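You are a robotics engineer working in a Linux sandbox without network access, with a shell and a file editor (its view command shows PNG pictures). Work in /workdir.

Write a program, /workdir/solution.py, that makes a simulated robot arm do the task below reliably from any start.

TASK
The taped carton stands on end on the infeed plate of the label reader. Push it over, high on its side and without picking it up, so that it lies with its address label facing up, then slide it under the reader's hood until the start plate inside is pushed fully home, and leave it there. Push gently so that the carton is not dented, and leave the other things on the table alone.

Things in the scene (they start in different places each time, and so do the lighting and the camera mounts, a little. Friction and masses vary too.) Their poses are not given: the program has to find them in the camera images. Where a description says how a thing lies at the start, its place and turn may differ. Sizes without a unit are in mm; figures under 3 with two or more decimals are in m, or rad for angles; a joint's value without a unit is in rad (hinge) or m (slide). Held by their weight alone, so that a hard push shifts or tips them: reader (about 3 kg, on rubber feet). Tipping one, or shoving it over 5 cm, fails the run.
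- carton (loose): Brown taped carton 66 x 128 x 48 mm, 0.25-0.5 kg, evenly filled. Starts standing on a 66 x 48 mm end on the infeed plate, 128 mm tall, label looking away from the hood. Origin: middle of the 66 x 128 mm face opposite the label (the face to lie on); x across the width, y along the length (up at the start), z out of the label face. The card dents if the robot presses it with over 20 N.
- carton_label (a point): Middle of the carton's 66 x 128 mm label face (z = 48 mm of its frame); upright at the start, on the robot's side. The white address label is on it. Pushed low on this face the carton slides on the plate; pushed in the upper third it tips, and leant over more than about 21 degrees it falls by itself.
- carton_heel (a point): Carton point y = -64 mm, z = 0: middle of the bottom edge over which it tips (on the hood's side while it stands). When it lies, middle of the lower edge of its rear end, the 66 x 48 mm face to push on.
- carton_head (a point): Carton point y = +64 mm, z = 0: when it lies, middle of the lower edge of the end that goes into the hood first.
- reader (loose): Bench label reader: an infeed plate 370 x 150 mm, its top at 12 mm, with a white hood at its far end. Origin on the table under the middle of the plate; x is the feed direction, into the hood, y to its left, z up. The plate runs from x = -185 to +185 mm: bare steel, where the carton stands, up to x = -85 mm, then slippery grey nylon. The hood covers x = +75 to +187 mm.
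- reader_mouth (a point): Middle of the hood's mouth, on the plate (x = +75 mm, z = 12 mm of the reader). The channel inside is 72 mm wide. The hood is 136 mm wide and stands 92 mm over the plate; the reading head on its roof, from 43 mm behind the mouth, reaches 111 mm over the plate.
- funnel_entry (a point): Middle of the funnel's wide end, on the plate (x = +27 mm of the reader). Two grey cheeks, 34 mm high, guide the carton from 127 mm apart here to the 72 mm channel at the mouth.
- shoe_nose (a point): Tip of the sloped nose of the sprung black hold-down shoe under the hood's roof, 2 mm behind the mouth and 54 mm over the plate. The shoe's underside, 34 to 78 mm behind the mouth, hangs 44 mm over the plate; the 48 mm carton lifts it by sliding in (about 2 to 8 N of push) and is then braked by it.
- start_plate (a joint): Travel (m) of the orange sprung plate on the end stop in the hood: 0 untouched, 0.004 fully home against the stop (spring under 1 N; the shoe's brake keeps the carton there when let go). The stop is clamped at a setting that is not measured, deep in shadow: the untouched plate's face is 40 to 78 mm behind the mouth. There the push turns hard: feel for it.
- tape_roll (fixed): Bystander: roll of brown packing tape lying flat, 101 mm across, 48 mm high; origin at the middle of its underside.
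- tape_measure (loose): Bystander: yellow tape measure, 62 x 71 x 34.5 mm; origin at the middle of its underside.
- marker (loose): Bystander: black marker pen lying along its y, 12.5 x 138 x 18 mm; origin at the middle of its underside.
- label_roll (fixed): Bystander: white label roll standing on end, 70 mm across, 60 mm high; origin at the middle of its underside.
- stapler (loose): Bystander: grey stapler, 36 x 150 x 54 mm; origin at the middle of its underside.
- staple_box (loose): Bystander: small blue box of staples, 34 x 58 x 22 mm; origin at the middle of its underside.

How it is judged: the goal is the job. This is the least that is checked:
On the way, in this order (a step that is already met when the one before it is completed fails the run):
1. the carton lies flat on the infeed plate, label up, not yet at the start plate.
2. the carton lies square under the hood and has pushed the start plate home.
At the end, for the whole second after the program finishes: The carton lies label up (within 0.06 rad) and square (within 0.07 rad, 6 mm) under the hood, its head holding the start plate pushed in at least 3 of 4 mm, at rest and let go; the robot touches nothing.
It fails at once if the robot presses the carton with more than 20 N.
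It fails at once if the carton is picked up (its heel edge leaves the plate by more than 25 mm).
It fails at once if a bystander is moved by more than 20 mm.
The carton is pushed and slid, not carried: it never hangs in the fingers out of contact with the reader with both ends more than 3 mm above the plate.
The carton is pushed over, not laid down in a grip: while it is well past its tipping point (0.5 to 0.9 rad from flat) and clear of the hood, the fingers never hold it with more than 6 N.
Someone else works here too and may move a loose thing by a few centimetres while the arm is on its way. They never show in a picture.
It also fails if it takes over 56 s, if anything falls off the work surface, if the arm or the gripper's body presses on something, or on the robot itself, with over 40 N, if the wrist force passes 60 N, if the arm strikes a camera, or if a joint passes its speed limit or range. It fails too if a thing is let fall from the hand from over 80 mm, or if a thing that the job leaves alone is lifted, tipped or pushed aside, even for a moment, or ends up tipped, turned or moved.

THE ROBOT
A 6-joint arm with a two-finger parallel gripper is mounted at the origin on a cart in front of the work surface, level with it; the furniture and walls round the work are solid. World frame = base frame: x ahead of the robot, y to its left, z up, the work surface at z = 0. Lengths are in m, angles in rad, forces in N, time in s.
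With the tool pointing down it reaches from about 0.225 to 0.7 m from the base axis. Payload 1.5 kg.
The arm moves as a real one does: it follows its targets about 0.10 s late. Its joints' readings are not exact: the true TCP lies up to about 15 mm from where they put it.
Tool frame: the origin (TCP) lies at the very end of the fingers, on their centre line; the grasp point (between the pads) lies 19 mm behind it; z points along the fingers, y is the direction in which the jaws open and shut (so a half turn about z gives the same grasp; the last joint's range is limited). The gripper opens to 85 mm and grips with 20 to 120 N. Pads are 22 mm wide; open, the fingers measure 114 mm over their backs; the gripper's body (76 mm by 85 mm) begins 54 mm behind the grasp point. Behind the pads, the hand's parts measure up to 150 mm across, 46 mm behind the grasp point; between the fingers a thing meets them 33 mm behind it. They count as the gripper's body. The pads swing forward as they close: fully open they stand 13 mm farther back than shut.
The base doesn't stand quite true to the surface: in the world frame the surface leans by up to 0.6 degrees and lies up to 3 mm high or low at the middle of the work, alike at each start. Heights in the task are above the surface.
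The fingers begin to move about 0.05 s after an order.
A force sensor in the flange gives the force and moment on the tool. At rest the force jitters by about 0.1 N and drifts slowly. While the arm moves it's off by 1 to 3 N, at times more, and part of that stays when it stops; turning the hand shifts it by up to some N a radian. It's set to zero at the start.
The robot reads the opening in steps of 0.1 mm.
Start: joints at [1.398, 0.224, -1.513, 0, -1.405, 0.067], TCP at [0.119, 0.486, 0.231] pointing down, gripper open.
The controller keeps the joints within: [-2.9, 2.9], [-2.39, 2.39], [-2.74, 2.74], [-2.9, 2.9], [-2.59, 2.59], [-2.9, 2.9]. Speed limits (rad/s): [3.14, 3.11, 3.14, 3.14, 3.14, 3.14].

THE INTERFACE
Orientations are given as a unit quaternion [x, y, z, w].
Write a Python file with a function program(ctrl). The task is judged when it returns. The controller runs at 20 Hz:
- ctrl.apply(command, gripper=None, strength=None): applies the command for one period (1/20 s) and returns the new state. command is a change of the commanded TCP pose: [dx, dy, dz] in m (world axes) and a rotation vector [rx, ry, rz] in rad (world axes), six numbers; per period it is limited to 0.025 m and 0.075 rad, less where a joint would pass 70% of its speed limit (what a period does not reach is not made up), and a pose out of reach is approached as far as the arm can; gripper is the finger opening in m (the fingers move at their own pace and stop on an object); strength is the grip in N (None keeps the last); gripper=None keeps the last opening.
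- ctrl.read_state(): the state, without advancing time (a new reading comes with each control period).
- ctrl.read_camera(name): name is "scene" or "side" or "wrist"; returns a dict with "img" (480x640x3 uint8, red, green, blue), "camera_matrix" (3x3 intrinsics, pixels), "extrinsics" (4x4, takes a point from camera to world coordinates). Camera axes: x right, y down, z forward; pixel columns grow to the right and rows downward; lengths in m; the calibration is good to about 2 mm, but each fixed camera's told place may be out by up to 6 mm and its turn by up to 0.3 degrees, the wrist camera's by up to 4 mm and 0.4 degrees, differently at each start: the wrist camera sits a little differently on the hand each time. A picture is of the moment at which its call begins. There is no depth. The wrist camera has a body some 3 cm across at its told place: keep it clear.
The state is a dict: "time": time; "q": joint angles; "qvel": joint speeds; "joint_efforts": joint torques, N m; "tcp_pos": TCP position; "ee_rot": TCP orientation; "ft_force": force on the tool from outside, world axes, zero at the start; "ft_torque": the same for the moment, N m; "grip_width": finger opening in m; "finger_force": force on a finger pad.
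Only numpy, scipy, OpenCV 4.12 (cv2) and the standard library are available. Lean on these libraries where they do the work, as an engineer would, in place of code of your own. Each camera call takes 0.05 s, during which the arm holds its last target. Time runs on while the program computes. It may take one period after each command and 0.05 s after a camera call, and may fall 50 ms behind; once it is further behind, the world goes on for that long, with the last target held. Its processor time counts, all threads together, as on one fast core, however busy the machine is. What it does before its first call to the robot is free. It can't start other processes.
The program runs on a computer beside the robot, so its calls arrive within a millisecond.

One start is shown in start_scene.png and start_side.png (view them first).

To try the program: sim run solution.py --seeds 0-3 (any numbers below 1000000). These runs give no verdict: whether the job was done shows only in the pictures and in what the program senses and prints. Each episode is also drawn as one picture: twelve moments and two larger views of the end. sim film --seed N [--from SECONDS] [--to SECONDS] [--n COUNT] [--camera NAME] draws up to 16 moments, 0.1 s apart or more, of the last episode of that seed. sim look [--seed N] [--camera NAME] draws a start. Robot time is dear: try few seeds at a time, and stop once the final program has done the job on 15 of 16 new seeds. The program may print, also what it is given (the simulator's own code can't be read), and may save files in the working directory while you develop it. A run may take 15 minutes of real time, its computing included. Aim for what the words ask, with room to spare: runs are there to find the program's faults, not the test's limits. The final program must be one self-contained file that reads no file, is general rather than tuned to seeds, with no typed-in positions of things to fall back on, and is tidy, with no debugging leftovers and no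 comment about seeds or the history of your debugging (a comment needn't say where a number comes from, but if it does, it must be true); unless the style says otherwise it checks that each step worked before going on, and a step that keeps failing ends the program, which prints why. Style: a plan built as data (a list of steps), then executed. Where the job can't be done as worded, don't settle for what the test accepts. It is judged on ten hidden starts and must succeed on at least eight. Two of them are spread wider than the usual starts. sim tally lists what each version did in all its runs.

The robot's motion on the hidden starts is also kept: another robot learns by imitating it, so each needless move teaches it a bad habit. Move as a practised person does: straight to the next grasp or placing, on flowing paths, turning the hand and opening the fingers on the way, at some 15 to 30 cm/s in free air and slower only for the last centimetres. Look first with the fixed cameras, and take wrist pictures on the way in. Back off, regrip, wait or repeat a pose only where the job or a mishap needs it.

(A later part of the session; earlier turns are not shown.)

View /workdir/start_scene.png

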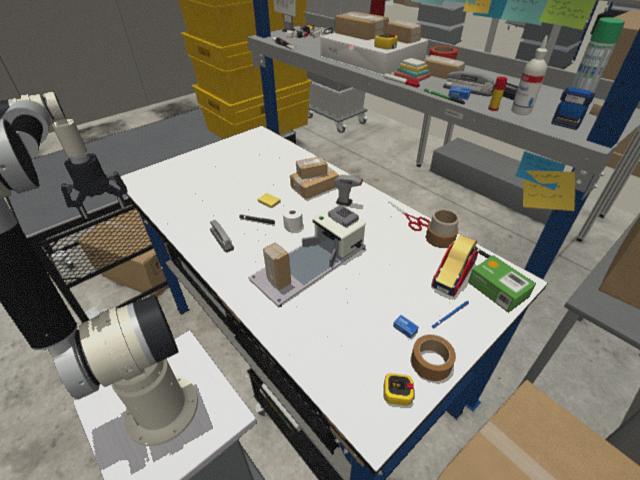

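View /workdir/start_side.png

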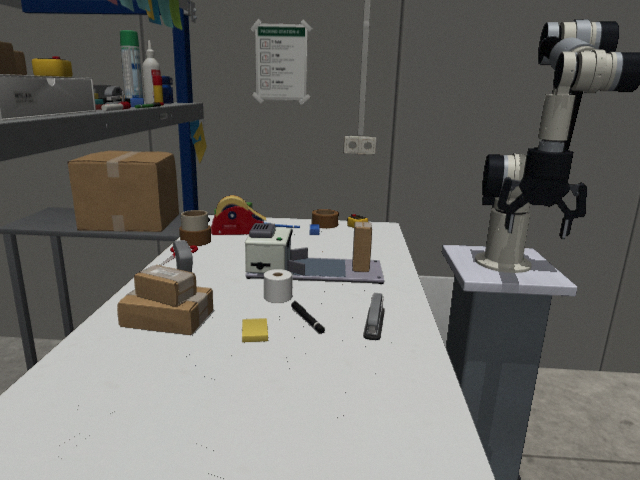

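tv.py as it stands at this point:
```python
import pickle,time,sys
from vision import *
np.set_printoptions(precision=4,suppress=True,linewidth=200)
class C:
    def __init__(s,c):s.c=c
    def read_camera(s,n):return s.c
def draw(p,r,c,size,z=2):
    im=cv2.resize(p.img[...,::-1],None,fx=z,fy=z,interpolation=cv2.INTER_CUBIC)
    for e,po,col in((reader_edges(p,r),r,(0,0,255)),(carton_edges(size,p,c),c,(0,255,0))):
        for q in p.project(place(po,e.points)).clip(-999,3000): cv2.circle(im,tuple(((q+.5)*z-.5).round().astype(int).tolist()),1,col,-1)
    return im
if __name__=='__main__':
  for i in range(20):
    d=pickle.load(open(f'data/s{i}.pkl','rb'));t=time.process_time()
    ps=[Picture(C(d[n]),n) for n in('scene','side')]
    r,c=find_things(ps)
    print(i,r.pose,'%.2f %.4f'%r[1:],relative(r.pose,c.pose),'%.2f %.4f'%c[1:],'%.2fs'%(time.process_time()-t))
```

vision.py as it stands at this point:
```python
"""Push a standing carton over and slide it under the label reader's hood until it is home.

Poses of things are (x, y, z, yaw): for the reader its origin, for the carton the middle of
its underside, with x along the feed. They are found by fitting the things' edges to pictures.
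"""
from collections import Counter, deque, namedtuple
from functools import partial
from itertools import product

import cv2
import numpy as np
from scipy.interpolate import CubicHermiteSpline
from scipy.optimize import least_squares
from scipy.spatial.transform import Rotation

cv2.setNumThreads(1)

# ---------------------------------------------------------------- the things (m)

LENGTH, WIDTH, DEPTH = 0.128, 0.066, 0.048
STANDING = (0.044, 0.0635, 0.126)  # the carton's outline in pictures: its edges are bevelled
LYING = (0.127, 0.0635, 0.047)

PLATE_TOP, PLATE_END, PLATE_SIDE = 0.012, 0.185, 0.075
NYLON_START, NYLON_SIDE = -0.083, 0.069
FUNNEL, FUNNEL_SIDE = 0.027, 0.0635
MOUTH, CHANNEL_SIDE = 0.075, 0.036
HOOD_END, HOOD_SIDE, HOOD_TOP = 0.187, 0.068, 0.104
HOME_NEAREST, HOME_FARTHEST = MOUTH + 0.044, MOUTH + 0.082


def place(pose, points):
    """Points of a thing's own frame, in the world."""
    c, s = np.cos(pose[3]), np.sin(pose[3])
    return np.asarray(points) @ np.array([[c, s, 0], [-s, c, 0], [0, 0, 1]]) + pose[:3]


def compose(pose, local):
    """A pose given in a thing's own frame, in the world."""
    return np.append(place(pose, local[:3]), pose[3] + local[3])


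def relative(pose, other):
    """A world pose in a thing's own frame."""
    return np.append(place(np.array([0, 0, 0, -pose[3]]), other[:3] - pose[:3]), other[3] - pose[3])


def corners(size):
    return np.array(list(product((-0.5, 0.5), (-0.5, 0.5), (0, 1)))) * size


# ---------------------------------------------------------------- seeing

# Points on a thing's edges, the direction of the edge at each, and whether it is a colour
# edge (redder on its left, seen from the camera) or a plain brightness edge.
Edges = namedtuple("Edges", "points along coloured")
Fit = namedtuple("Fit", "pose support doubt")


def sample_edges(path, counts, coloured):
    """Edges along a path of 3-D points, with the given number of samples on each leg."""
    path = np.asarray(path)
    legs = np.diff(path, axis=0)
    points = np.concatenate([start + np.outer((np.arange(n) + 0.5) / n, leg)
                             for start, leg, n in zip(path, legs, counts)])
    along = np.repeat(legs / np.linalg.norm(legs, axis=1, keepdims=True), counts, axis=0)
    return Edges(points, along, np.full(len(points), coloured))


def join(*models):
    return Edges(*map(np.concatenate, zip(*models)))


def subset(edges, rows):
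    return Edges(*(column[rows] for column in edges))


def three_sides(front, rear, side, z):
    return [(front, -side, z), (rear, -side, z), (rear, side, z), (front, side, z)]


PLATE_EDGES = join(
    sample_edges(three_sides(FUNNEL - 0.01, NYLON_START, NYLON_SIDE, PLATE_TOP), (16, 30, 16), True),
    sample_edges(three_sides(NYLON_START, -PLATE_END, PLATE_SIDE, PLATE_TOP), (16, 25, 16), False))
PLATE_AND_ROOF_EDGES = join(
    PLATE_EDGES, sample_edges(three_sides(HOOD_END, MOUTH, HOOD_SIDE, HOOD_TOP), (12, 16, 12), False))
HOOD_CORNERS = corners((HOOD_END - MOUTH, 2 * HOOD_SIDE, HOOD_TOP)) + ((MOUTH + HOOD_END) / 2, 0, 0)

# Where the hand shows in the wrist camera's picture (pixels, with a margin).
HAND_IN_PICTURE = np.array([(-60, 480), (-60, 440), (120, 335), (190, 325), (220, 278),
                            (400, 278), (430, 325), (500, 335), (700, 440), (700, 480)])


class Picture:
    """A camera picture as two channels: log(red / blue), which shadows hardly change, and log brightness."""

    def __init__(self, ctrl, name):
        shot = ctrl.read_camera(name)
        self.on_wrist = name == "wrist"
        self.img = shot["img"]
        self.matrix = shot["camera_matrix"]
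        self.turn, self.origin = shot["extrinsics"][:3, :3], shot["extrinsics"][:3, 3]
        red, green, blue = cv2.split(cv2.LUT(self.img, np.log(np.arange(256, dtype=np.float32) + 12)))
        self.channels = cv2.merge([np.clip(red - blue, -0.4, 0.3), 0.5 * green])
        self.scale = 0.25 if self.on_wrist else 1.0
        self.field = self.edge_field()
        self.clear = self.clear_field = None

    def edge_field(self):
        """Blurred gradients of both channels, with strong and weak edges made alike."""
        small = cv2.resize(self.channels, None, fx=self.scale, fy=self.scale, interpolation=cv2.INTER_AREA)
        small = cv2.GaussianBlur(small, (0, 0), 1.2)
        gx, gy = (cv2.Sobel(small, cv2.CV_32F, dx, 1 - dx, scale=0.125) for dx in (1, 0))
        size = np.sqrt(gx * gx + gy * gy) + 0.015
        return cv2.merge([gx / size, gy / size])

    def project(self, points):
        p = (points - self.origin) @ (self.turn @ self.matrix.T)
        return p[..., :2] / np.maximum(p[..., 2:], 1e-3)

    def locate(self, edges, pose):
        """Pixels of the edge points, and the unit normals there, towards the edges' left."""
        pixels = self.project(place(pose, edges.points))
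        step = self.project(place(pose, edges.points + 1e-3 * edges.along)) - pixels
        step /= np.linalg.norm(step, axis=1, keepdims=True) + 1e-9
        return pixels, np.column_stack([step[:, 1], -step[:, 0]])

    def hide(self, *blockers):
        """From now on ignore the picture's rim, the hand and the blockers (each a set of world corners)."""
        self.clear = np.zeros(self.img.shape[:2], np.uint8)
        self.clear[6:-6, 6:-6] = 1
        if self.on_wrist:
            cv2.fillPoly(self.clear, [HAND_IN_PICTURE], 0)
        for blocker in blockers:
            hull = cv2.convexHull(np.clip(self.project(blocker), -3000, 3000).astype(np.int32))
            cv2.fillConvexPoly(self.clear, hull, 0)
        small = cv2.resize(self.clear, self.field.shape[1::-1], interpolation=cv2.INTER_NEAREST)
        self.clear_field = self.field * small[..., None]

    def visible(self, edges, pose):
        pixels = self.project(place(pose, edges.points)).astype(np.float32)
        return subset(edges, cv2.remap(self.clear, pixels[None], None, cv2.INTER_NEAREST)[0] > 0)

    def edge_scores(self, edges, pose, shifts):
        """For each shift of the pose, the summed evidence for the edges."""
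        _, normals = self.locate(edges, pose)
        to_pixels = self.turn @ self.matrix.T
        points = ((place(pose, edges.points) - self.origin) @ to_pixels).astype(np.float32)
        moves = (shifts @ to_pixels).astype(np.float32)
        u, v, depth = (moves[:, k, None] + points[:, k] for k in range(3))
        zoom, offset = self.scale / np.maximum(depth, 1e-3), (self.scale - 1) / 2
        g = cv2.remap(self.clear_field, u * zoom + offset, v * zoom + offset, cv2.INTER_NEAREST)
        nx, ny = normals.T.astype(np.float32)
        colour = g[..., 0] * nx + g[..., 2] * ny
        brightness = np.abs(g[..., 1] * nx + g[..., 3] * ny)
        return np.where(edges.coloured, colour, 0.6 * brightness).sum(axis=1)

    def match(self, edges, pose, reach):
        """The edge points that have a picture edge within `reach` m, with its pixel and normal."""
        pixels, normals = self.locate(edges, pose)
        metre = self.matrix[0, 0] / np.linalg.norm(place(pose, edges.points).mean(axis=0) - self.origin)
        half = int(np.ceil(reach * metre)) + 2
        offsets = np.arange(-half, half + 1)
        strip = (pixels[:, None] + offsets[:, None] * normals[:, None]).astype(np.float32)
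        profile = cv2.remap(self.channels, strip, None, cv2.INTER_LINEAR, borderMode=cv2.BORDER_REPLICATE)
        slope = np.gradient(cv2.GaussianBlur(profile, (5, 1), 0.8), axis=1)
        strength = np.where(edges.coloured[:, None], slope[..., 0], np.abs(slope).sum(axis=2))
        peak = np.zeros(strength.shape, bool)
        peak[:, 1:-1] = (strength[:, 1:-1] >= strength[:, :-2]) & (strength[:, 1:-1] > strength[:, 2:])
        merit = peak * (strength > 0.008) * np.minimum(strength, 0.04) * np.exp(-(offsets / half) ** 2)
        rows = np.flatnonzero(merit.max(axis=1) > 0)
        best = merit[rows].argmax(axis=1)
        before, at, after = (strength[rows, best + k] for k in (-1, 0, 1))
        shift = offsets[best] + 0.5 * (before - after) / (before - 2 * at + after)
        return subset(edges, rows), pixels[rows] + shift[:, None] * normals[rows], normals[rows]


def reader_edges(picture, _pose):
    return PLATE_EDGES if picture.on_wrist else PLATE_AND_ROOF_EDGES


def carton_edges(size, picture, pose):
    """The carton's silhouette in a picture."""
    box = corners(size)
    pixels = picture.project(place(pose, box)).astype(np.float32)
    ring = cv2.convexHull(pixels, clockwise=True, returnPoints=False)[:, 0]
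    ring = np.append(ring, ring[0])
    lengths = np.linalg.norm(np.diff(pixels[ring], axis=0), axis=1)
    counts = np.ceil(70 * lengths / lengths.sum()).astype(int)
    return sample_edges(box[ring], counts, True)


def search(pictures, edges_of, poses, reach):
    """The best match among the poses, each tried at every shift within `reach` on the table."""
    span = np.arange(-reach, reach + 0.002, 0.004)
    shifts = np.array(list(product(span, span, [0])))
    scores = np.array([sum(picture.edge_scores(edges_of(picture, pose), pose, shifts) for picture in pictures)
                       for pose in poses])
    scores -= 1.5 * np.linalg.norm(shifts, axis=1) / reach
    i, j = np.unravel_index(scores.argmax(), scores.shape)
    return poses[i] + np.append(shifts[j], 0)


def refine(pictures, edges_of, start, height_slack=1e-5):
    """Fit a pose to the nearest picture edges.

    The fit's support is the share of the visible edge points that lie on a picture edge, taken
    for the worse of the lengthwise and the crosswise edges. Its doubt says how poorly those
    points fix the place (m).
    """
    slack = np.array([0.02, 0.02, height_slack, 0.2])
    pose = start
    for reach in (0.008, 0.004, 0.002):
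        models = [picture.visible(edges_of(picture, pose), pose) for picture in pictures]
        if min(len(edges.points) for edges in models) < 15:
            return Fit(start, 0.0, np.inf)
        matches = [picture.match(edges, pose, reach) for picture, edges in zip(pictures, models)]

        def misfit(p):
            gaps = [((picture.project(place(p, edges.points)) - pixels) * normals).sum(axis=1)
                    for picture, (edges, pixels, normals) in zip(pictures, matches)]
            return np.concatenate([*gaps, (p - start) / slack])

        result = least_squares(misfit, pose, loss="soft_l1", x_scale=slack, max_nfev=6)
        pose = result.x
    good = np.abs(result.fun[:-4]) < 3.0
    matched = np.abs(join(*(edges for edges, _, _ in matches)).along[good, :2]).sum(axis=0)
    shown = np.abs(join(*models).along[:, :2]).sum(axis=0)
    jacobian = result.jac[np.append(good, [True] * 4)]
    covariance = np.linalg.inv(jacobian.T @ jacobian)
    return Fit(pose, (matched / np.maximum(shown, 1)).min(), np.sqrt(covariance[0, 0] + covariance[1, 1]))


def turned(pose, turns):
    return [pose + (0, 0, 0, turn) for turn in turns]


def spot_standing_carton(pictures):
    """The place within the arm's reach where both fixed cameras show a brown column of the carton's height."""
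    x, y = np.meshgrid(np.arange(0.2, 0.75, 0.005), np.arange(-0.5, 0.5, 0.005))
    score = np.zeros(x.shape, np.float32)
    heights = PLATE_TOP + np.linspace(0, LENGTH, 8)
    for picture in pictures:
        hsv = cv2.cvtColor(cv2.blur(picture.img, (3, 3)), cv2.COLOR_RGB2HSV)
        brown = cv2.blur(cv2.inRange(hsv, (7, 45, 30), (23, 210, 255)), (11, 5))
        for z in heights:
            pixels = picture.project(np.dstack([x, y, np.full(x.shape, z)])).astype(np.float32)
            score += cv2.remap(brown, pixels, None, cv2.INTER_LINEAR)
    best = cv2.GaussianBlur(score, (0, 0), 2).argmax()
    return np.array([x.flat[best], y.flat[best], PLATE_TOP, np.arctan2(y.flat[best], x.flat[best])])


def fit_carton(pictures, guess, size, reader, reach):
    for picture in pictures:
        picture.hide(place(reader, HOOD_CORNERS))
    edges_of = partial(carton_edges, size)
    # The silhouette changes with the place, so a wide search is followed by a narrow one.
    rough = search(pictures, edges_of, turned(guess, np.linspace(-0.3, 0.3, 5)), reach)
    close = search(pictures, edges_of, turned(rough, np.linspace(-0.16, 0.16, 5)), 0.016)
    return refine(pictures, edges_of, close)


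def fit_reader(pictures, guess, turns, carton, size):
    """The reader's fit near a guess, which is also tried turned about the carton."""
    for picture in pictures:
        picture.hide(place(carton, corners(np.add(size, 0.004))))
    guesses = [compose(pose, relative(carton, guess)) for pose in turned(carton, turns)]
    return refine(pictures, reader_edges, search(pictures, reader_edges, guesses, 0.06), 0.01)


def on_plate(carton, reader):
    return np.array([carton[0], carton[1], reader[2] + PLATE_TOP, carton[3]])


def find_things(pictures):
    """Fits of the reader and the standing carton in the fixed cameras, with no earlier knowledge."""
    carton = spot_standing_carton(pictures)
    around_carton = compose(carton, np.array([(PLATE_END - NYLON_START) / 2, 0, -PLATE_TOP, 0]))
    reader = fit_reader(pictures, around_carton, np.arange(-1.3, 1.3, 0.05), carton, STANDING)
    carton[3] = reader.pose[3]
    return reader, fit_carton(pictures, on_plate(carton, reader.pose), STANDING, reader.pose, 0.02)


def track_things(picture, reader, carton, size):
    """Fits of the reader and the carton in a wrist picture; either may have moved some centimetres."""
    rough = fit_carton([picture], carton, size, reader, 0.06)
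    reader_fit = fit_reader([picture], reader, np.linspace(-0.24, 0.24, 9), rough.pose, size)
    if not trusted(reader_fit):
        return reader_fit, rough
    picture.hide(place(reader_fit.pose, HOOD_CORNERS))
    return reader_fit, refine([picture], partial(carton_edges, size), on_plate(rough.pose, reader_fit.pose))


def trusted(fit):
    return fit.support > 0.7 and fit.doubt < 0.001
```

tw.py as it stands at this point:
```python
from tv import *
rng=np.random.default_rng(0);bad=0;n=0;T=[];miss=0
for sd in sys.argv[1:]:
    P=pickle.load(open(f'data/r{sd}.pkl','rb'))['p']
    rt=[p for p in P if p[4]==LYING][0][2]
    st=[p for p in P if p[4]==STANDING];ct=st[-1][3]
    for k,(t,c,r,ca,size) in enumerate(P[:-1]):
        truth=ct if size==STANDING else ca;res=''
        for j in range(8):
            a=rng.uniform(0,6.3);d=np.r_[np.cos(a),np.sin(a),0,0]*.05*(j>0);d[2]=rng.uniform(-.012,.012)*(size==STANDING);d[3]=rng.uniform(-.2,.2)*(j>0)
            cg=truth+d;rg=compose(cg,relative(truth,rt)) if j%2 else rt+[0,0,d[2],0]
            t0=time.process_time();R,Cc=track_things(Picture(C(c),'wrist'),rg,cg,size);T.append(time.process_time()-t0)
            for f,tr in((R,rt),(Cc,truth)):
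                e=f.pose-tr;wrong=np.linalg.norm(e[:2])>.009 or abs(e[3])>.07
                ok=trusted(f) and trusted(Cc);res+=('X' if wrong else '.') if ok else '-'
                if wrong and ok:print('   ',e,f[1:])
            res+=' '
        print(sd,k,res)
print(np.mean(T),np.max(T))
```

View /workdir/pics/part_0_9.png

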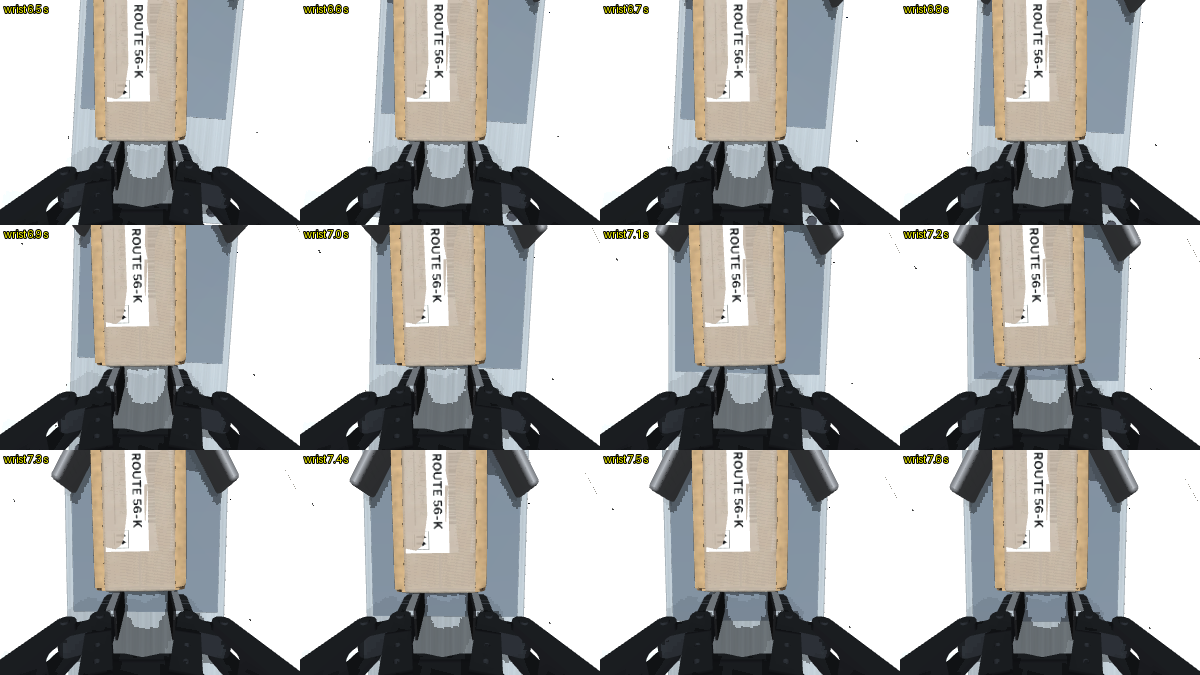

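```bash
cd /workdir; python3 - <<'E'
s=open('vision.py').read()
a=s.index("PLATE_EDGES = join(");b=s.index("HOOD_CORNERS =")
s=s[:a]+'''NYLON_EDGES = sample_edges(three_sides(FUNNEL - 0.01, NYLON_START, NYLON_SIDE, PLATE_TOP), (20, 40, 20), True)
READER_EDGES = join(
    NYLON_EDGES,
    sample_edges(three_sides(NYLON_START, -PLATE_END, PLATE_SIDE, PLATE_TOP), (16, 25, 16), False),
    sample_edges(three_sides(HOOD_END, MOUTH, HOOD_SIDE, HOOD_TOP), (12, 16, 12), False))
'''+s[b:]
s=s.replace("    return PLATE_EDGES if picture.on_wrist else PLATE_AND_ROOF_EDGES",'    """Seen from above the steel can be as bright as the table, so the wrist camera goes by the nylon."""\n    return NYLON_EDGES if picture.on_wrist else READER_EDGES')
s=s.replace("(matched / np.maximum(shown, 1)).min(), np.sqrt(covariance[0, 0] + covariance[1, 1]))","((matched + 1) / (shown + 1)).min(), np.sqrt(np.trace(covariance[:3, :3])))")
s=s.replace("def fit_carton(pictures, guess, size, reader, reach):","def fit_carton(pictures, guess, size, reader, reach, height_slack=1e-5):").replace("return refine(pictures, edges_of, close)","return refine(pictures, edges_of, close, height_slack)")
s=s.replace('''def fit_reader(pictures, guess, turns, carton, size):
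    """The reader's fit near a guess, which is also tried turned about the carton."""
    for picture in pictures:
        picture.hide(place(carton, corners(np.add(size, 0.004))))
''','''def carton_blocker(carton, size):
    return place(carton, corners(np.add(size, 0.004)))


def fit_reader(pictures, guess, turns, carton, size):
    """The reader's fit near a guess, which is also tried turned about the carton."""
    for picture in pictures:
        picture.hide(carton_blocker(carton, size))
''')
a=s.index("def track_things(")
s=s[:a]+'''def find_lying(picture, reader, carton):
    """Fits of the reader and the lying carton in a wrist picture; either may be some centimetres out."""
    rough = fit_carton([picture], carton, LYING, reader, 0.06)
    reader_fit = fit_reader([picture], reader, np.linspace(-0.24, 0.24, 9), rough.pose, LYING)
    if not trusted(reader_fit):
        return reader_fit, rough
    picture.hide(place(reader_fit.pose, HOOD_CORNERS))
    return reader_fit, refine([picture], partial(carton_edges, LYING), on_plate(rough.pose, reader_fit.pose))


def trusted(fit):
    return fit.support > 0.75 and fit.doubt < 0.002
'''
s=s.replace("(190, 325), (220, 278),","(180, 325), (208, 278),").replace("(400, 278), (430, 325)","(412, 278), (440, 325)")
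open('vision.py','w').write(s)
E
cat > tw.py <<'E'
from tv import *
rng=np.random.default_rng(0);T=[]
for sd in sys.argv[1:]:
    P=pickle.load(open(f'data/r{sd}.pkl','rb'))['p']
    ly=[p for p in P if p[4]==LYING];st=[p for p in P if p[4]==STANDING]
    p=Picture(C(st[-1][1]),'wrist');rt=ly[0][2] if ly else st[0][2]
    g=st[1][3].copy();g[2]=.02
    ct=fit_carton([p],g,STANDING,rt,.06,.01).pose
    print(sd,'z standing-reader %.4f'%(ct[2]-rt[2]-.012))
    for k,(t,c,r,ca,size) in enumerate(st[:5]+ly[:-1][:4]):
        truth=ct if size==STANDING else ca;res=''
        for j in range(8):
            a=rng.uniform(0,6.3);d=np.r_[np.cos(a),np.sin(a),0,0]*(.05 if j>2 else .015);d[2]=rng.uniform(-.015,.015)*(1 if size==STANDING else .3);d[3]=rng.uniform(-.2,.2)
            cg=truth+d;rg=compose(cg,relative(truth,rt)) if j%2 else rt+[0,0,d[2],0]
            t0=time.process_time();p=Picture(C(c),'wrist')
            if size==LYING:R,Cc=find_lying(p,rg,cg);fs=((R,rt),(Cc,truth))
            else:Cc=fit_carton([p],cg,STANDING,rg,.06,.01);fs=((Cc,truth),)
            T.append(time.process_time()-t0)
            if j==0:first=' '.join('%.2f %.4f'%f[1:] for f,_ in fs)+str(fs[0][0].pose-fs[0][1])
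            for f,tr in fs:
                e=f.pose-tr;wrong=np.linalg.norm(e[:3])>.009 or abs(e[3])>.07
                ok=trusted(f) and trusted(Cc);res+=('X' if wrong else '.') if ok else '-'
            res+=' '
        p=Picture(C(c),'wrist')
        o=fit_carton([p],compose(truth,np.array([.06 if size==STANDING else -.06,0,0,0])),LYING if size==STANDING else STANDING,rt,.06,1e-5 if size==STANDING else .01)
        print('  ',k,res,first,'other %.2f'%o.support,'!!!' if trusted(o) else '')
print(np.mean(T),np.max(T))
E
export OMP_NUM_THREADS=1 OPENBLAS_NUM_THREADS=1; python3 tw.py $(seq 8 19) 3 5
```

```text
8 z standing-reader -0.0004
   0 - - - - - - - -  1.00 0.0029[ 0.0062 -0.0042 -0.0084 -0.0094] other 0.40 
   1 . . . . . . . .  1.00 0.0010[ 0.0035 -0.0018 -0.0012 -0.0166] other 0.52 
   2 . . . . . . . .  0.94 0.0009[ 0.0009  0.0004  0.0043 -0.0178] other 0.61 
   3 . . . . . . . .  0.97 0.0006[ 0.0007 -0.0003 -0.0006  0.001 ] other 0.42 
   4 - . . . . . . .  0.48 0.0109[-0.0059  0.0013  0.0126  0.0037] other 0.34 
   5 .. .. .. .. .. .. .. ..  1.00 0.0004 1.00 0.0002[ 0.      0.     -0.0008 -0.0008] other 0.37 
   6 .. .. .. .. .. .. .. ..  1.00 0.0004 1.00 0.0002[ 0.0002  0.0001 -0.0007 -0.    ] other 0.38 
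   7 .. .. .. .. .. .. .. ..  1.00 0.0003 1.00 0.0002[ 0.0001  0.0003 -0.0001 -0.0002] other 0.34 
   8 .. .. .. .. .. .. .. ..  1.00 0.0003 0.93 0.0002[-0.      0.0004  0.0002 -0.0004] other 0.45 
9 z standing-reader -0.0003
   0 - - - - - - - -  1.00 0.0050[ 0.0059 -0.0016 -0.0038 -0.0273] other 0.57 
   1 - - - - - - - -  1.00 0.0027[ 0.0056 -0.0016 -0.0048 -0.0167] other 0.40 
   2 . . . . . . . .  0.93 0.0007[ 0.0031 -0.0005 -0.0002 -0.0223] other 0.46 
   3 . . . . . . . .  0.97 0.0006[ 0.001  -0.0003 -0.0005  0.0054] other 0.42 
   4 . . . . . . . .  1.00 0.0005[ 0.     -0.     -0.     -0.0001] other 0.29 
   5 .. .. .. .. .. .. .. ..  1.00 0.0005 1.00 0.0002[-0.     -0.     -0.      0.0003] other 0.33 
   6 .. .. .. .. .. .. .. ..  1.00 0.0004 1.00 0.0002[-0.0001  0.0001  0.0001  0.0005] other 0.38 
   7 .. .. .. .. .. .. .. ..  1.00 0.0003 1.00 0.0002[-0.0002  0.0002  0.0004  0.0005] other 0.34 
   8 .. -- .. .. .. .. .. ..  1.00 0.0003 0.93 0.0002[-0.0005  0.0002  0.0007  0.    ] other 0.42 
10 z standing-reader -0.0000
   0 - - - - - - - -  1.00 0.0039[ 0.0038  0.0004 -0.0065 -0.0145] other 0.80 !!!
   1 - - - - - - - -  1.00 0.0024[ 0.0006  0.003   0.0029 -0.0174] other 0.53 
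   2 . . . . . . . .  1.00 0.0010[ 0.0006  0.0022  0.0046 -0.0238] other 0.48 
   3 . . . . . . . .  1.00 0.0005[ 0.0011  0.0005  0.0021 -0.0059] other 0.43 
   4 . . . . . . . .  0.97 0.0005[ 0.      0.     -0.      0.0002] other 0.34 
   5 XX -- -- -- -- -- XX ..  0.89 0.0004 0.78 0.0004[-0.0016 -0.0034  0.0111 -0.0029] other 0.33 
   6 -- -- -- -- -- -- -- --  0.88 0.0004 0.46 0.0006[-0.002  -0.0033  0.0103 -0.0029] other 0.41 
   7 -- -- -- .. .. .. -- ..  0.87 0.0003 0.03 0.0044[-0.002  -0.0032  0.0092 -0.0026] other 0.52 
   8 .. .. -- .. .. .. .. ..  1.00 0.0003 0.93 0.0002[-0.0004 -0.0001  0.0007 -0.0032] other 0.47 
11 z standing-reader 0.0025
   0 - - - - - - - -  1.00 0.0070[ 0.0132 -0.019  -0.0245 -0.0241] other 1.00 !!!
   1 - - - - - - - -  1.00 0.0022[ 0.0087 -0.0114 -0.0161 -0.0332] other 0.71 
   2 . . . . . . . .  0.94 0.0012[ 0.0042 -0.005  -0.0027 -0.0269] other 0.58 
   3 . . . . . . . .  0.89 0.0005[ 0.0027 -0.0029 -0.0037 -0.0313] other 0.39 
   4 . . . . . . - .  1.00 0.0004[ 0.0013 -0.0005 -0.0014 -0.0043] other 0.37 
   5 .. .. .. .. .. .. .. ..  1.00 0.0004 1.00 0.0003[0.     0.     0.     0.0024] other 0.35 
   6 .. .. .. .. .. .. .. ..  1.00 0.0004 1.00 0.0003[ 0.0003 -0.0001 -0.0004  0.0029] other 0.31 
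   7 .. .. .. .. .. .. .. ..  1.00 0.0003 1.00 0.0003[0.0004 0.0003 0.0001 0.0029] other 0.52 
   8 .. .. .. .. .. .. .. ..  1.00 0.0003 0.93 0.0003[ 0.0004 -0.0003  0.0008  0.0023] other 0.43 
12 z standing-reader -0.0003
   0 - - - - - - - -  1.00 0.0037[ 0.0058 -0.0009 -0.0122 -0.0245] other 0.80 !!!
   1 - - - - - - - -  1.00 0.0022[ 0.0025  0.0021 -0.0043 -0.0305] other 0.50 
   2 . . . . . . . .  1.00 0.0010[ 0.0005  0.003   0.0038 -0.0267] other 0.64 
   3 . . . . . . . .  0.96 0.0005[ 0.0009  0.0006 -0.0025 -0.0136] other 0.47 
   4 . . . . . . . .  0.94 0.0003[ 0.0003  0.0001 -0.0009 -0.0034] other 0.35 
13 z standing-reader -0.0006
   0 - - - - - - - -  1.00 0.0037[ 0.0066  0.0003 -0.0044 -0.0147] other 1.00 !!!
   1 - - - - - - - -  1.00 0.0024[ 0.0017  0.0023  0.0053 -0.0156] other 0.59 
   2 . . . . . . . .  1.00 0.0009[ 0.0018  0.0004  0.0029 -0.0127] other 0.57 
   3 . . . . . . . .  0.94 0.0005[ 0.0008  0.      0.0002 -0.0217] other 0.42 
   4 . . . . . . . .  0.97 0.0004[ 0.     -0.     -0.      0.0001] other 0.34 
   5 .. .. .. .. .. .. .. ..  1.00 0.0004 1.00 0.0002[ 0.0001  0.     -0.0004  0.0004] other 0.35 
   6 .. .. .. .. .. .. .. ..  1.00 0.0004 1.00 0.0002[-0.      0.0002 -0.0001  0.0007] other 0.28 
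   7 .. .. .. .. .. .. .. ..  1.00 0.0004 1.00 0.0002[-0.0002  0.0004  0.0001  0.    ] other 0.52 
   8 .. .. .. .. .. .. .. ..  1.00 0.0003 0.93 0.0002[-0.0004  0.0004  0.0003 -0.0001] other 0.45 
14 z standing-reader 0.0004
   0 - - - - - - - -  1.00 0.0036[ 0.0064 -0.0008 -0.0058 -0.0178] other 0.44 
   1 - - - - - - - -  1.00 0.0025[ 0.0033  0.0004  0.0014 -0.0178] other 0.33 
   2 . . . . . . . .  1.00 0.0007[ 0.0024  0.0001  0.     -0.0103] other 0.45 
   3 . . . . . . . .  0.97 0.0005[ 0.0005  0.0001 -0.0003  0.0061] other 0.31 
   4 . . . . . . . .  1.00 0.0004[-0. -0.  0.  0.] other 0.27 
   5 .. .. .. .. .. .. .. ..  1.00 0.0004 1.00 0.0002[-0.0001  0.     -0.0004 -0.0009] other 0.35 
   6 .. .. .. .. .. .. .. ..  1.00 0.0004 1.00 0.0003[-0.     -0.      0.     -0.0012] other 0.28 
   7 .. .. .. .. .. .. .. ..  1.00 0.0003 1.00 0.0003[-0.0001 -0.      0.0003 -0.0012] other 0.54 
   8 .. .. .. .. .. .. .. ..  1.00 0.0003 0.85 0.0002[-0.0004 -0.      0.0005 -0.0014] other 0.40 
15 z standing-reader 0.0090
   0 - - - - - - - -  0.88 0.0106[-0.0055 -0.0025  0.0085 -0.0605] other 0.89 !!!
   1 X X X - X - X X  1.00 0.0019[ 0.0086 -0.0093 -0.0191 -0.0355] other 0.67 
   2 X X X X X X X X  1.00 0.0012[ 0.0057 -0.0048 -0.0112 -0.0175] other 0.53 
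   3 . . . . . . . -  1.00 0.0006[ 0.004  -0.0019 -0.0028  0.0034] other 0.55 
   4 . . . - - . . .  1.00 0.0003[-0.0004 -0.0001  0.0009  0.0033] other 0.36 
16 z standing-reader -0.0001
   0 - - - - - - - -  1.00 0.0036[ 0.0055 -0.0021 -0.0073 -0.0085] other 0.67 
   1 - - - - - - - -  1.00 0.0022[ 0.0025 -0.     -0.0006 -0.0086] other 0.43 
   2 . . . . . . . .  1.00 0.0009[ 0.0017  0.      0.0011 -0.0146] other 0.63 
   3 . . . . . . . .  0.97 0.0005[ 0.0004  0.0001 -0.0003  0.0044] other 0.33 
   4 . . . . . . . .  1.00 0.0005[-0.  0.  0.  0.] other 0.39 
   5 .. .. .. .. .. .. .. ..  1.00 0.0004 1.00 0.0002[ 0.      0.     -0.0005 -0.001 ] other 0.33 
   6 .. .. .. .. .. .. .. ..  1.00 0.0004 1.00 0.0002[ 0.      0.0001 -0.0001 -0.0011] other 0.33 
   7 .. .. .. .. .. .. .. ..  1.00 0.0003 1.00 0.0003[-0.0001  0.0002  0.0002 -0.0014] other 0.52 
   8 .. .. .. .. .. .. .. ..  1.00 0.0003 0.93 0.0002[-0.0001  0.0003  0.0004 -0.0013] other 0.42 
17 z standing-reader 0.0022
   0 - - - - - - - -  1.00 0.0033[ 0.0037 -0.0003 -0.0086 -0.0185] other 0.73 
   1 - - - - - - - -  1.00 0.0022[ 0.0006  0.0014 -0.0008 -0.0143] other 0.50 
   2 . . . . . . . .  1.00 0.0010[ 0.0001  0.0008  0.0006 -0.0176] other 0.64 
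   3 - . . - . . . .  0.39 0.0009[ 0.0004  0.0005 -0.0033  0.0131] other 0.52 
   4 .. .. .. .. .. .. .. ..  1.00 0.0004 1.00 0.0003[ 0.      0.     -0.0002 -0.0002] other 0.30 
   5 .. .. .. .. .. .. .. ..  1.00 0.0004 1.00 0.0002[ 0.      0.0002  0.0002 -0.0004] other 0.38 
   6 .. .. .. .. .. .. .. ..  1.00 0.0003 1.00 0.0002[-0.0001  0.0003  0.0004 -0.0001] other 0.52 
   7 .. .. .. .. .. .. .. ..  1.00 0.0003 0.93 0.0003[-0.0003  0.0004  0.0006 -0.0001] other 0.88 
18 z standing-reader 0.0001
   0 - - - - - - - -  1.00 0.0040[ 0.0099 -0.0091 -0.0162 -0.0227] other 1.00 !!!
   1 - - - - - - - -  1.00 0.0024[ 0.0031 -0.0025 -0.0004 -0.0155] other 0.62 
   2 . . . . . . . .  1.00 0.0010[ 0.002  -0.0017  0.0003 -0.0205] other 0.48 
   3 . . . . . . . .  1.00 0.0005[ 0.0015 -0.0007  0.0018  0.0068] other 0.45 
   4 . . . . . - . .  0.97 0.0004[ 0.     -0.     -0.      0.0001] other 0.35 
   5 .. .. .. .. .. .. .. ..  1.00 0.0004 1.00 0.0003[ 0.     -0.     -0.0004 -0.0012] other 0.33 
   6 .. .. .. .. .. .. .. ..  1.00 0.0004 1.00 0.0002[ 0.0001 -0.     -0.0004 -0.0014] other 0.36 
   7 .. .. .. .. .. .. .. ..  1.00 0.0003 1.00 0.0002[ 0.0002  0.0001  0.0001 -0.0015] other 0.52 
   8 .. .. .. .. .. .. .. ..  1.00 0.0003 0.93 0.0002[-0.     -0.0002  0.0003 -0.0015] other 0.88 
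19 z standing-reader 0.0004
   0 - - - - - - - -  1.00 0.0062[ 0.0104 -0.0144 -0.0205 -0.029 ] other 0.89 !!!
   1 - - - - - - - -  1.00 0.0030[ 0.0062 -0.0066 -0.0067 -0.0405] other 0.64 
   2 . . . . . . . .  1.00 0.0013[ 0.0043 -0.0037 -0.0015 -0.0305] other 0.67 
   3 . . . . . . . .  1.00 0.0007[ 0.0039 -0.0022  0.0002 -0.0181] other 0.39 
   4 . . . . . . . .  0.94 0.0006[ 0.0009 -0.0002 -0.0006 -0.0039] other 0.31 
   5 .. .. .. .. .. .. .. ..  1.00 0.0004 1.00 0.0002[ 0.     -0.     -0.0003 -0.0008] other 0.33 
   6 .. .. .. .. .. .. .. ..  1.00 0.0004 1.00 0.0002[ 0.0002 -0.0002 -0.0008 -0.0017] other 0.28 
   7 .. .. .. .. .. .. .. ..  1.00 0.0004 1.00 0.0002[ 0.0002 -0.     -0.0005 -0.0011] other 0.52 
   8 .. .. .. .. .. .. .. ..  1.00 0.0003 0.93 0.0002[-0.0002 -0.0005 -0.0001 -0.0018] other 0.47 
3 z standing-reader 0.0014
   0 - - - - - - - -  1.00 0.0027[ 0.0033  0.0006 -0.0031 -0.0051] other 0.89 !!!
   1 . . . - . . - .  1.00 0.0018[ 0.0014  0.0003 -0.0003 -0.0104] other 0.67 
   2 - - - . . - . .  0.60 0.0042[-0.0024  0.0017  0.0113  0.1039] other 0.40 
   3 . . . . . . . .  1.00 0.0004[ 0.     -0.      0.     -0.0014] other 0.43 
   4 .. .. .. .. .. .. .. ..  1.00 0.0004 1.00 0.0002[ 0.      0.     -0.0004 -0.0007] other 0.35 
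   5 .. .. .. .. .. .. .. ..  1.00 0.0004 1.00 0.0002[ 0.      0.     -0.0001 -0.0003] other 0.36 
   6 .. .. .. .. .. .. .. ..  1.00 0.0003 1.00 0.0002[-0.      0.0001  0.0002 -0.0001] other 0.54 
   7 .. .. .. .. .. .. .. ..  1.00 0.0003 0.93 0.0002[-0.0001  0.      0.0003 -0.0002] other 0.47 
5 z standing-reader 0.0005
   0 - - - - - - - -  1.00 0.0031[ 0.004   0.0013 -0.0081 -0.025 ] other 0.67 
   1 - - - - - - - -  1.00 0.0021[ 0.0007  0.0032 -0.0001 -0.022 ] other 0.55 
   2 . . . . . . . .  1.00 0.0008[-0.      0.0017  0.0025 -0.0127] other 0.53 
   3 . . . . . . . .  1.00 0.0005[ 0.      0.     -0.     -0.0001] other 0.46 
   4 .. .. .. .. .. .. .. ..  1.00 0.0004 1.00 0.0002[ 0.0001 -0.     -0.001  -0.0017] other 0.37 
   5 .. .. .. .. .. .. .. ..  1.00 0.0004 1.00 0.0002[ 0.0001  0.0001 -0.0007 -0.0014] other 0.34 
   6 .. .. .. .. .. .. .. ..  1.00 0.0003 1.00 0.0002[-0.0001  0.0001 -0.0004 -0.0024] other 0.52 
   7 .. .. .. .. .. .. .. ..  1.00 0.0003 0.93 0.0002[-0.0002  0.     -0.     -0.0021] other 0.45 
0.02265792726304346 0.039720106000000754
```

```bash
cd /workdir; python3 - <<'E'
s=open('vision.py').read()
s=s.replace("        merit = peak * (strength > 0.008) * np.minimum(strength, 0.04) * np.exp(-(offsets / half) ** 2)\n","        ceiling = np.where(edges.coloured, np.inf, 0.04)[:, None]  # a shadow's edge must not outbid a faint one\n        merit = peak * (strength > 0.008) * np.minimum(strength, ceiling) * np.exp(-0.5 * (offsets / half) ** 2)\n")
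s=s.replace("for reach in (0.008, 0.004, 0.002):","for reach in (0.010, 0.007, 0.004, 0.002):")
open('vision.py','w').write(s)
E
export OMP_NUM_THREADS=1 OPENBLAS_NUM_THREADS=1; python3 tw.py $(seq 2 19) | grep -vE "^ +[0-9] (\.+ ){8}|^ +[01] (- ){8}"; python3 tv.py
```

```text
2 z standing-reader 0.0022
   2 . . . . . . - .  1.00 0.0010[ 0.0006 -0.001  -0.0011 -0.033 ] other 0.44 
3 z standing-reader 0.0014
   2 - . - . . - . .  0.60 0.0066[-0.003   0.0018  0.0192  0.0979] other 0.40 
   3 . . . . . . . -  1.00 0.0004[ 0.     -0.     -0.     -0.0002] other 0.45 
   5 .. .. .. .. -- -- .. ..  1.00 0.0004 1.00 0.0002[ 0.      0.     -0.0001 -0.0003] other 0.38 
4 z standing-reader 0.0009
   2 . . . . . - . .  1.00 0.0011[ 0.0009  0.001  -0.0021 -0.0184] other 0.47 
   3 . . . . - . . .  1.00 0.0005[ 0.      0.     -0.      0.0002] other 0.59 
5 z standing-reader 0.0005
   5 .. .. .. -- .. .. .. ..  1.00 0.0004 1.00 0.0002[ 0.0001  0.0001 -0.0007 -0.0015] other 0.38 
6 z standing-reader 0.0001
   2 - - . . . . . .  0.89 0.0026[-0.0008  0.0021  0.017   0.0811] other 0.47 
7 z standing-reader 0.0014
8 z standing-reader -0.0004
9 z standing-reader -0.0003
   5 -- XX -- .. -- XX .. ..  0.78 0.0004 0.23 0.0008[-0.0017  0.0001  0.0218  0.0006] other 0.33 
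   6 -- .. .. .. -- .. .. ..  0.88 0.0004 0.40 0.0007[-0.0016  0.003   0.0104  0.0003] other 0.41 
   7 .. .. -- .. .. .. .. ..  1.00 0.0003 1.00 0.0002[-0.0002  0.0002  0.0004  0.0005] other 0.36 
   8 .. .. .. .. -- .. .. ..  1.00 0.0003 0.93 0.0002[-0.0005  0.0002  0.0007  0.    ] other 0.42 
10 z standing-reader -0.0000
   5 -- XX XX XX XX XX XX --  0.78 0.0004 0.45 0.0002[-0.0021 -0.0008  0.0213 -0.002 ] other 0.33 
   6 -- -- -- -- -- -- -- --  0.88 0.0004 0.46 0.0006[-0.002  -0.0033  0.0103 -0.0027] other 0.34 
   7 -- -- -- -- -- .. -- --  0.87 0.0003 0.03 0.0044[-0.0019 -0.0032  0.0092 -0.0027] other 0.32 
   8 -- -- -- -- -- -- -- --  0.87 0.0003 0.44 0.0003[-0.0019 -0.0032  0.0083 -0.0031] other 0.47 
11 z standing-reader 0.0025
12 z standing-reader -0.0003
   4 . . . . . . . -  0.94 0.0003[ 0.0003  0.0001 -0.0009 -0.0034] other 0.36 
13 z standing-reader -0.0006
14 z standing-reader 0.0004
15 z standing-reader 0.0090
   1 X X X X - - X X  1.00 0.0018[ 0.0086 -0.0093 -0.0191 -0.0347] other 0.67 
   2 X X X X X . X X  1.00 0.0012[ 0.0058 -0.0049 -0.0114 -0.0192] other 0.63 
16 z standing-reader -0.0001
17 z standing-reader 0.0022
18 z standing-reader 0.0000
19 z standing-reader 0.0005
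0.024525771157939222 0.04453900099999686
0 [ 0.5911  0.0478 -0.0061 -0.2501] 0.98 0.0008 [-0.1254  0.0055  0.012   0.1375] 0.93 0.0009 0.25s
1 [0.6101 0.0771 0.0011 0.2334] 0.99 0.0007 [-0.1394 -0.0001  0.012  -0.0442] 0.94 0.0008 0.25s
2 [ 0.5868  0.1324 -0.0053 -0.2038] 0.98 0.0008 [-0.1307  0.0085  0.012  -0.131 ] 1.00 0.0010 0.26s
3 [ 0.5799 -0.083   0.0049  0.0503] 0.98 0.0007 [-0.1428  0.0028  0.012  -0.1231] 1.00 0.0007 0.24s
4 [ 0.5769  0.1119 -0.0028 -0.2223] 0.99 0.0007 [-0.131   0.0018  0.012  -0.0657] 0.83 0.0010 0.24s
5 [ 0.5197  0.2132 -0.0007 -0.1136] 0.98 0.0007 [-0.1419 -0.0009  0.012  -0.0974] 1.00 0.0010 0.24s
6 [ 0.5828 -0.0052  0.0013 -0.0604] 0.97 0.0007 [-0.1242  0.0003  0.012  -0.0498] 0.97 0.0009 0.23s
7 [ 0.5812  0.0392 -0.0001 -0.1509] 0.98 0.0007 [-0.138   0.0063  0.012   0.0777] 1.00 0.0009 0.22s
8 [0.589  0.0773 0.005  0.1579] 0.97 0.0007 [-0.1294 -0.0014  0.012  -0.1342] 0.88 0.0010 0.22s
9 [ 0.617   0.0677 -0.0077  0.141 ] 0.99 0.0007 [-0.1333  0.0053  0.012  -0.0715] 1.00 0.0008 0.23s
10 [ 0.6109  0.0229 -0.0046 -0.169 ] 0.98 0.0008 [-0.1322 -0.0036  0.012   0.0542] 1.00 0.0010 0.24s
11 [ 0.5365  0.1161  0.0017 -0.2419] 0.82 0.0007 [-0.1315  0.0107  0.012  -0.4226] 0.77 0.0012 0.23s
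12 [ 0.5203  0.1963 -0.0009 -0.1619] 0.98 0.0007 [-0.1363 -0.0025  0.012  -0.0694] 1.00 0.0011 0.24s
13 [ 0.6193  0.0931  0.0021 -0.1259] 1.00 0.0007 [-0.141   0.0095  0.012  -0.0614] 0.83 0.0010 0.24s
14 [ 0.5776 -0.0573 -0.0013  0.1876] 0.95 0.0007 [-0.1339  0.003   0.012  -0.1258] 1.00 0.0007 0.24s
15 [ 0.5893  0.1038 -0.0026 -0.2387] 0.96 0.0008 [-0.1304 -0.0068  0.012   0.0835] 1.00 0.0010 0.24s
16 [ 0.5949 -0.0538  0.0031 -0.0873] 0.96 0.0007 [-0.1331 -0.01    0.012   0.0163] 1.00 0.0008 0.22s
17 [ 0.5989  0.0344  0.0057 -0.0606] 0.96 0.0008 [-0.1384 -0.0012  0.012   0.105 ] 1.00 0.0008 0.24s
18 [ 0.6281  0.0746 -0.0044 -0.1745] 0.99 0.0008 [-0.1265 -0.0022  0.012   0.072 ] 0.77 0.0009 0.25s
19 [ 0.6056  0.0183 -0.0019 -0.2485] 0.78 0.0008 [-0.1259  0.0034  0.012  -0.0127] 0.55 0.0011 0.28s
```

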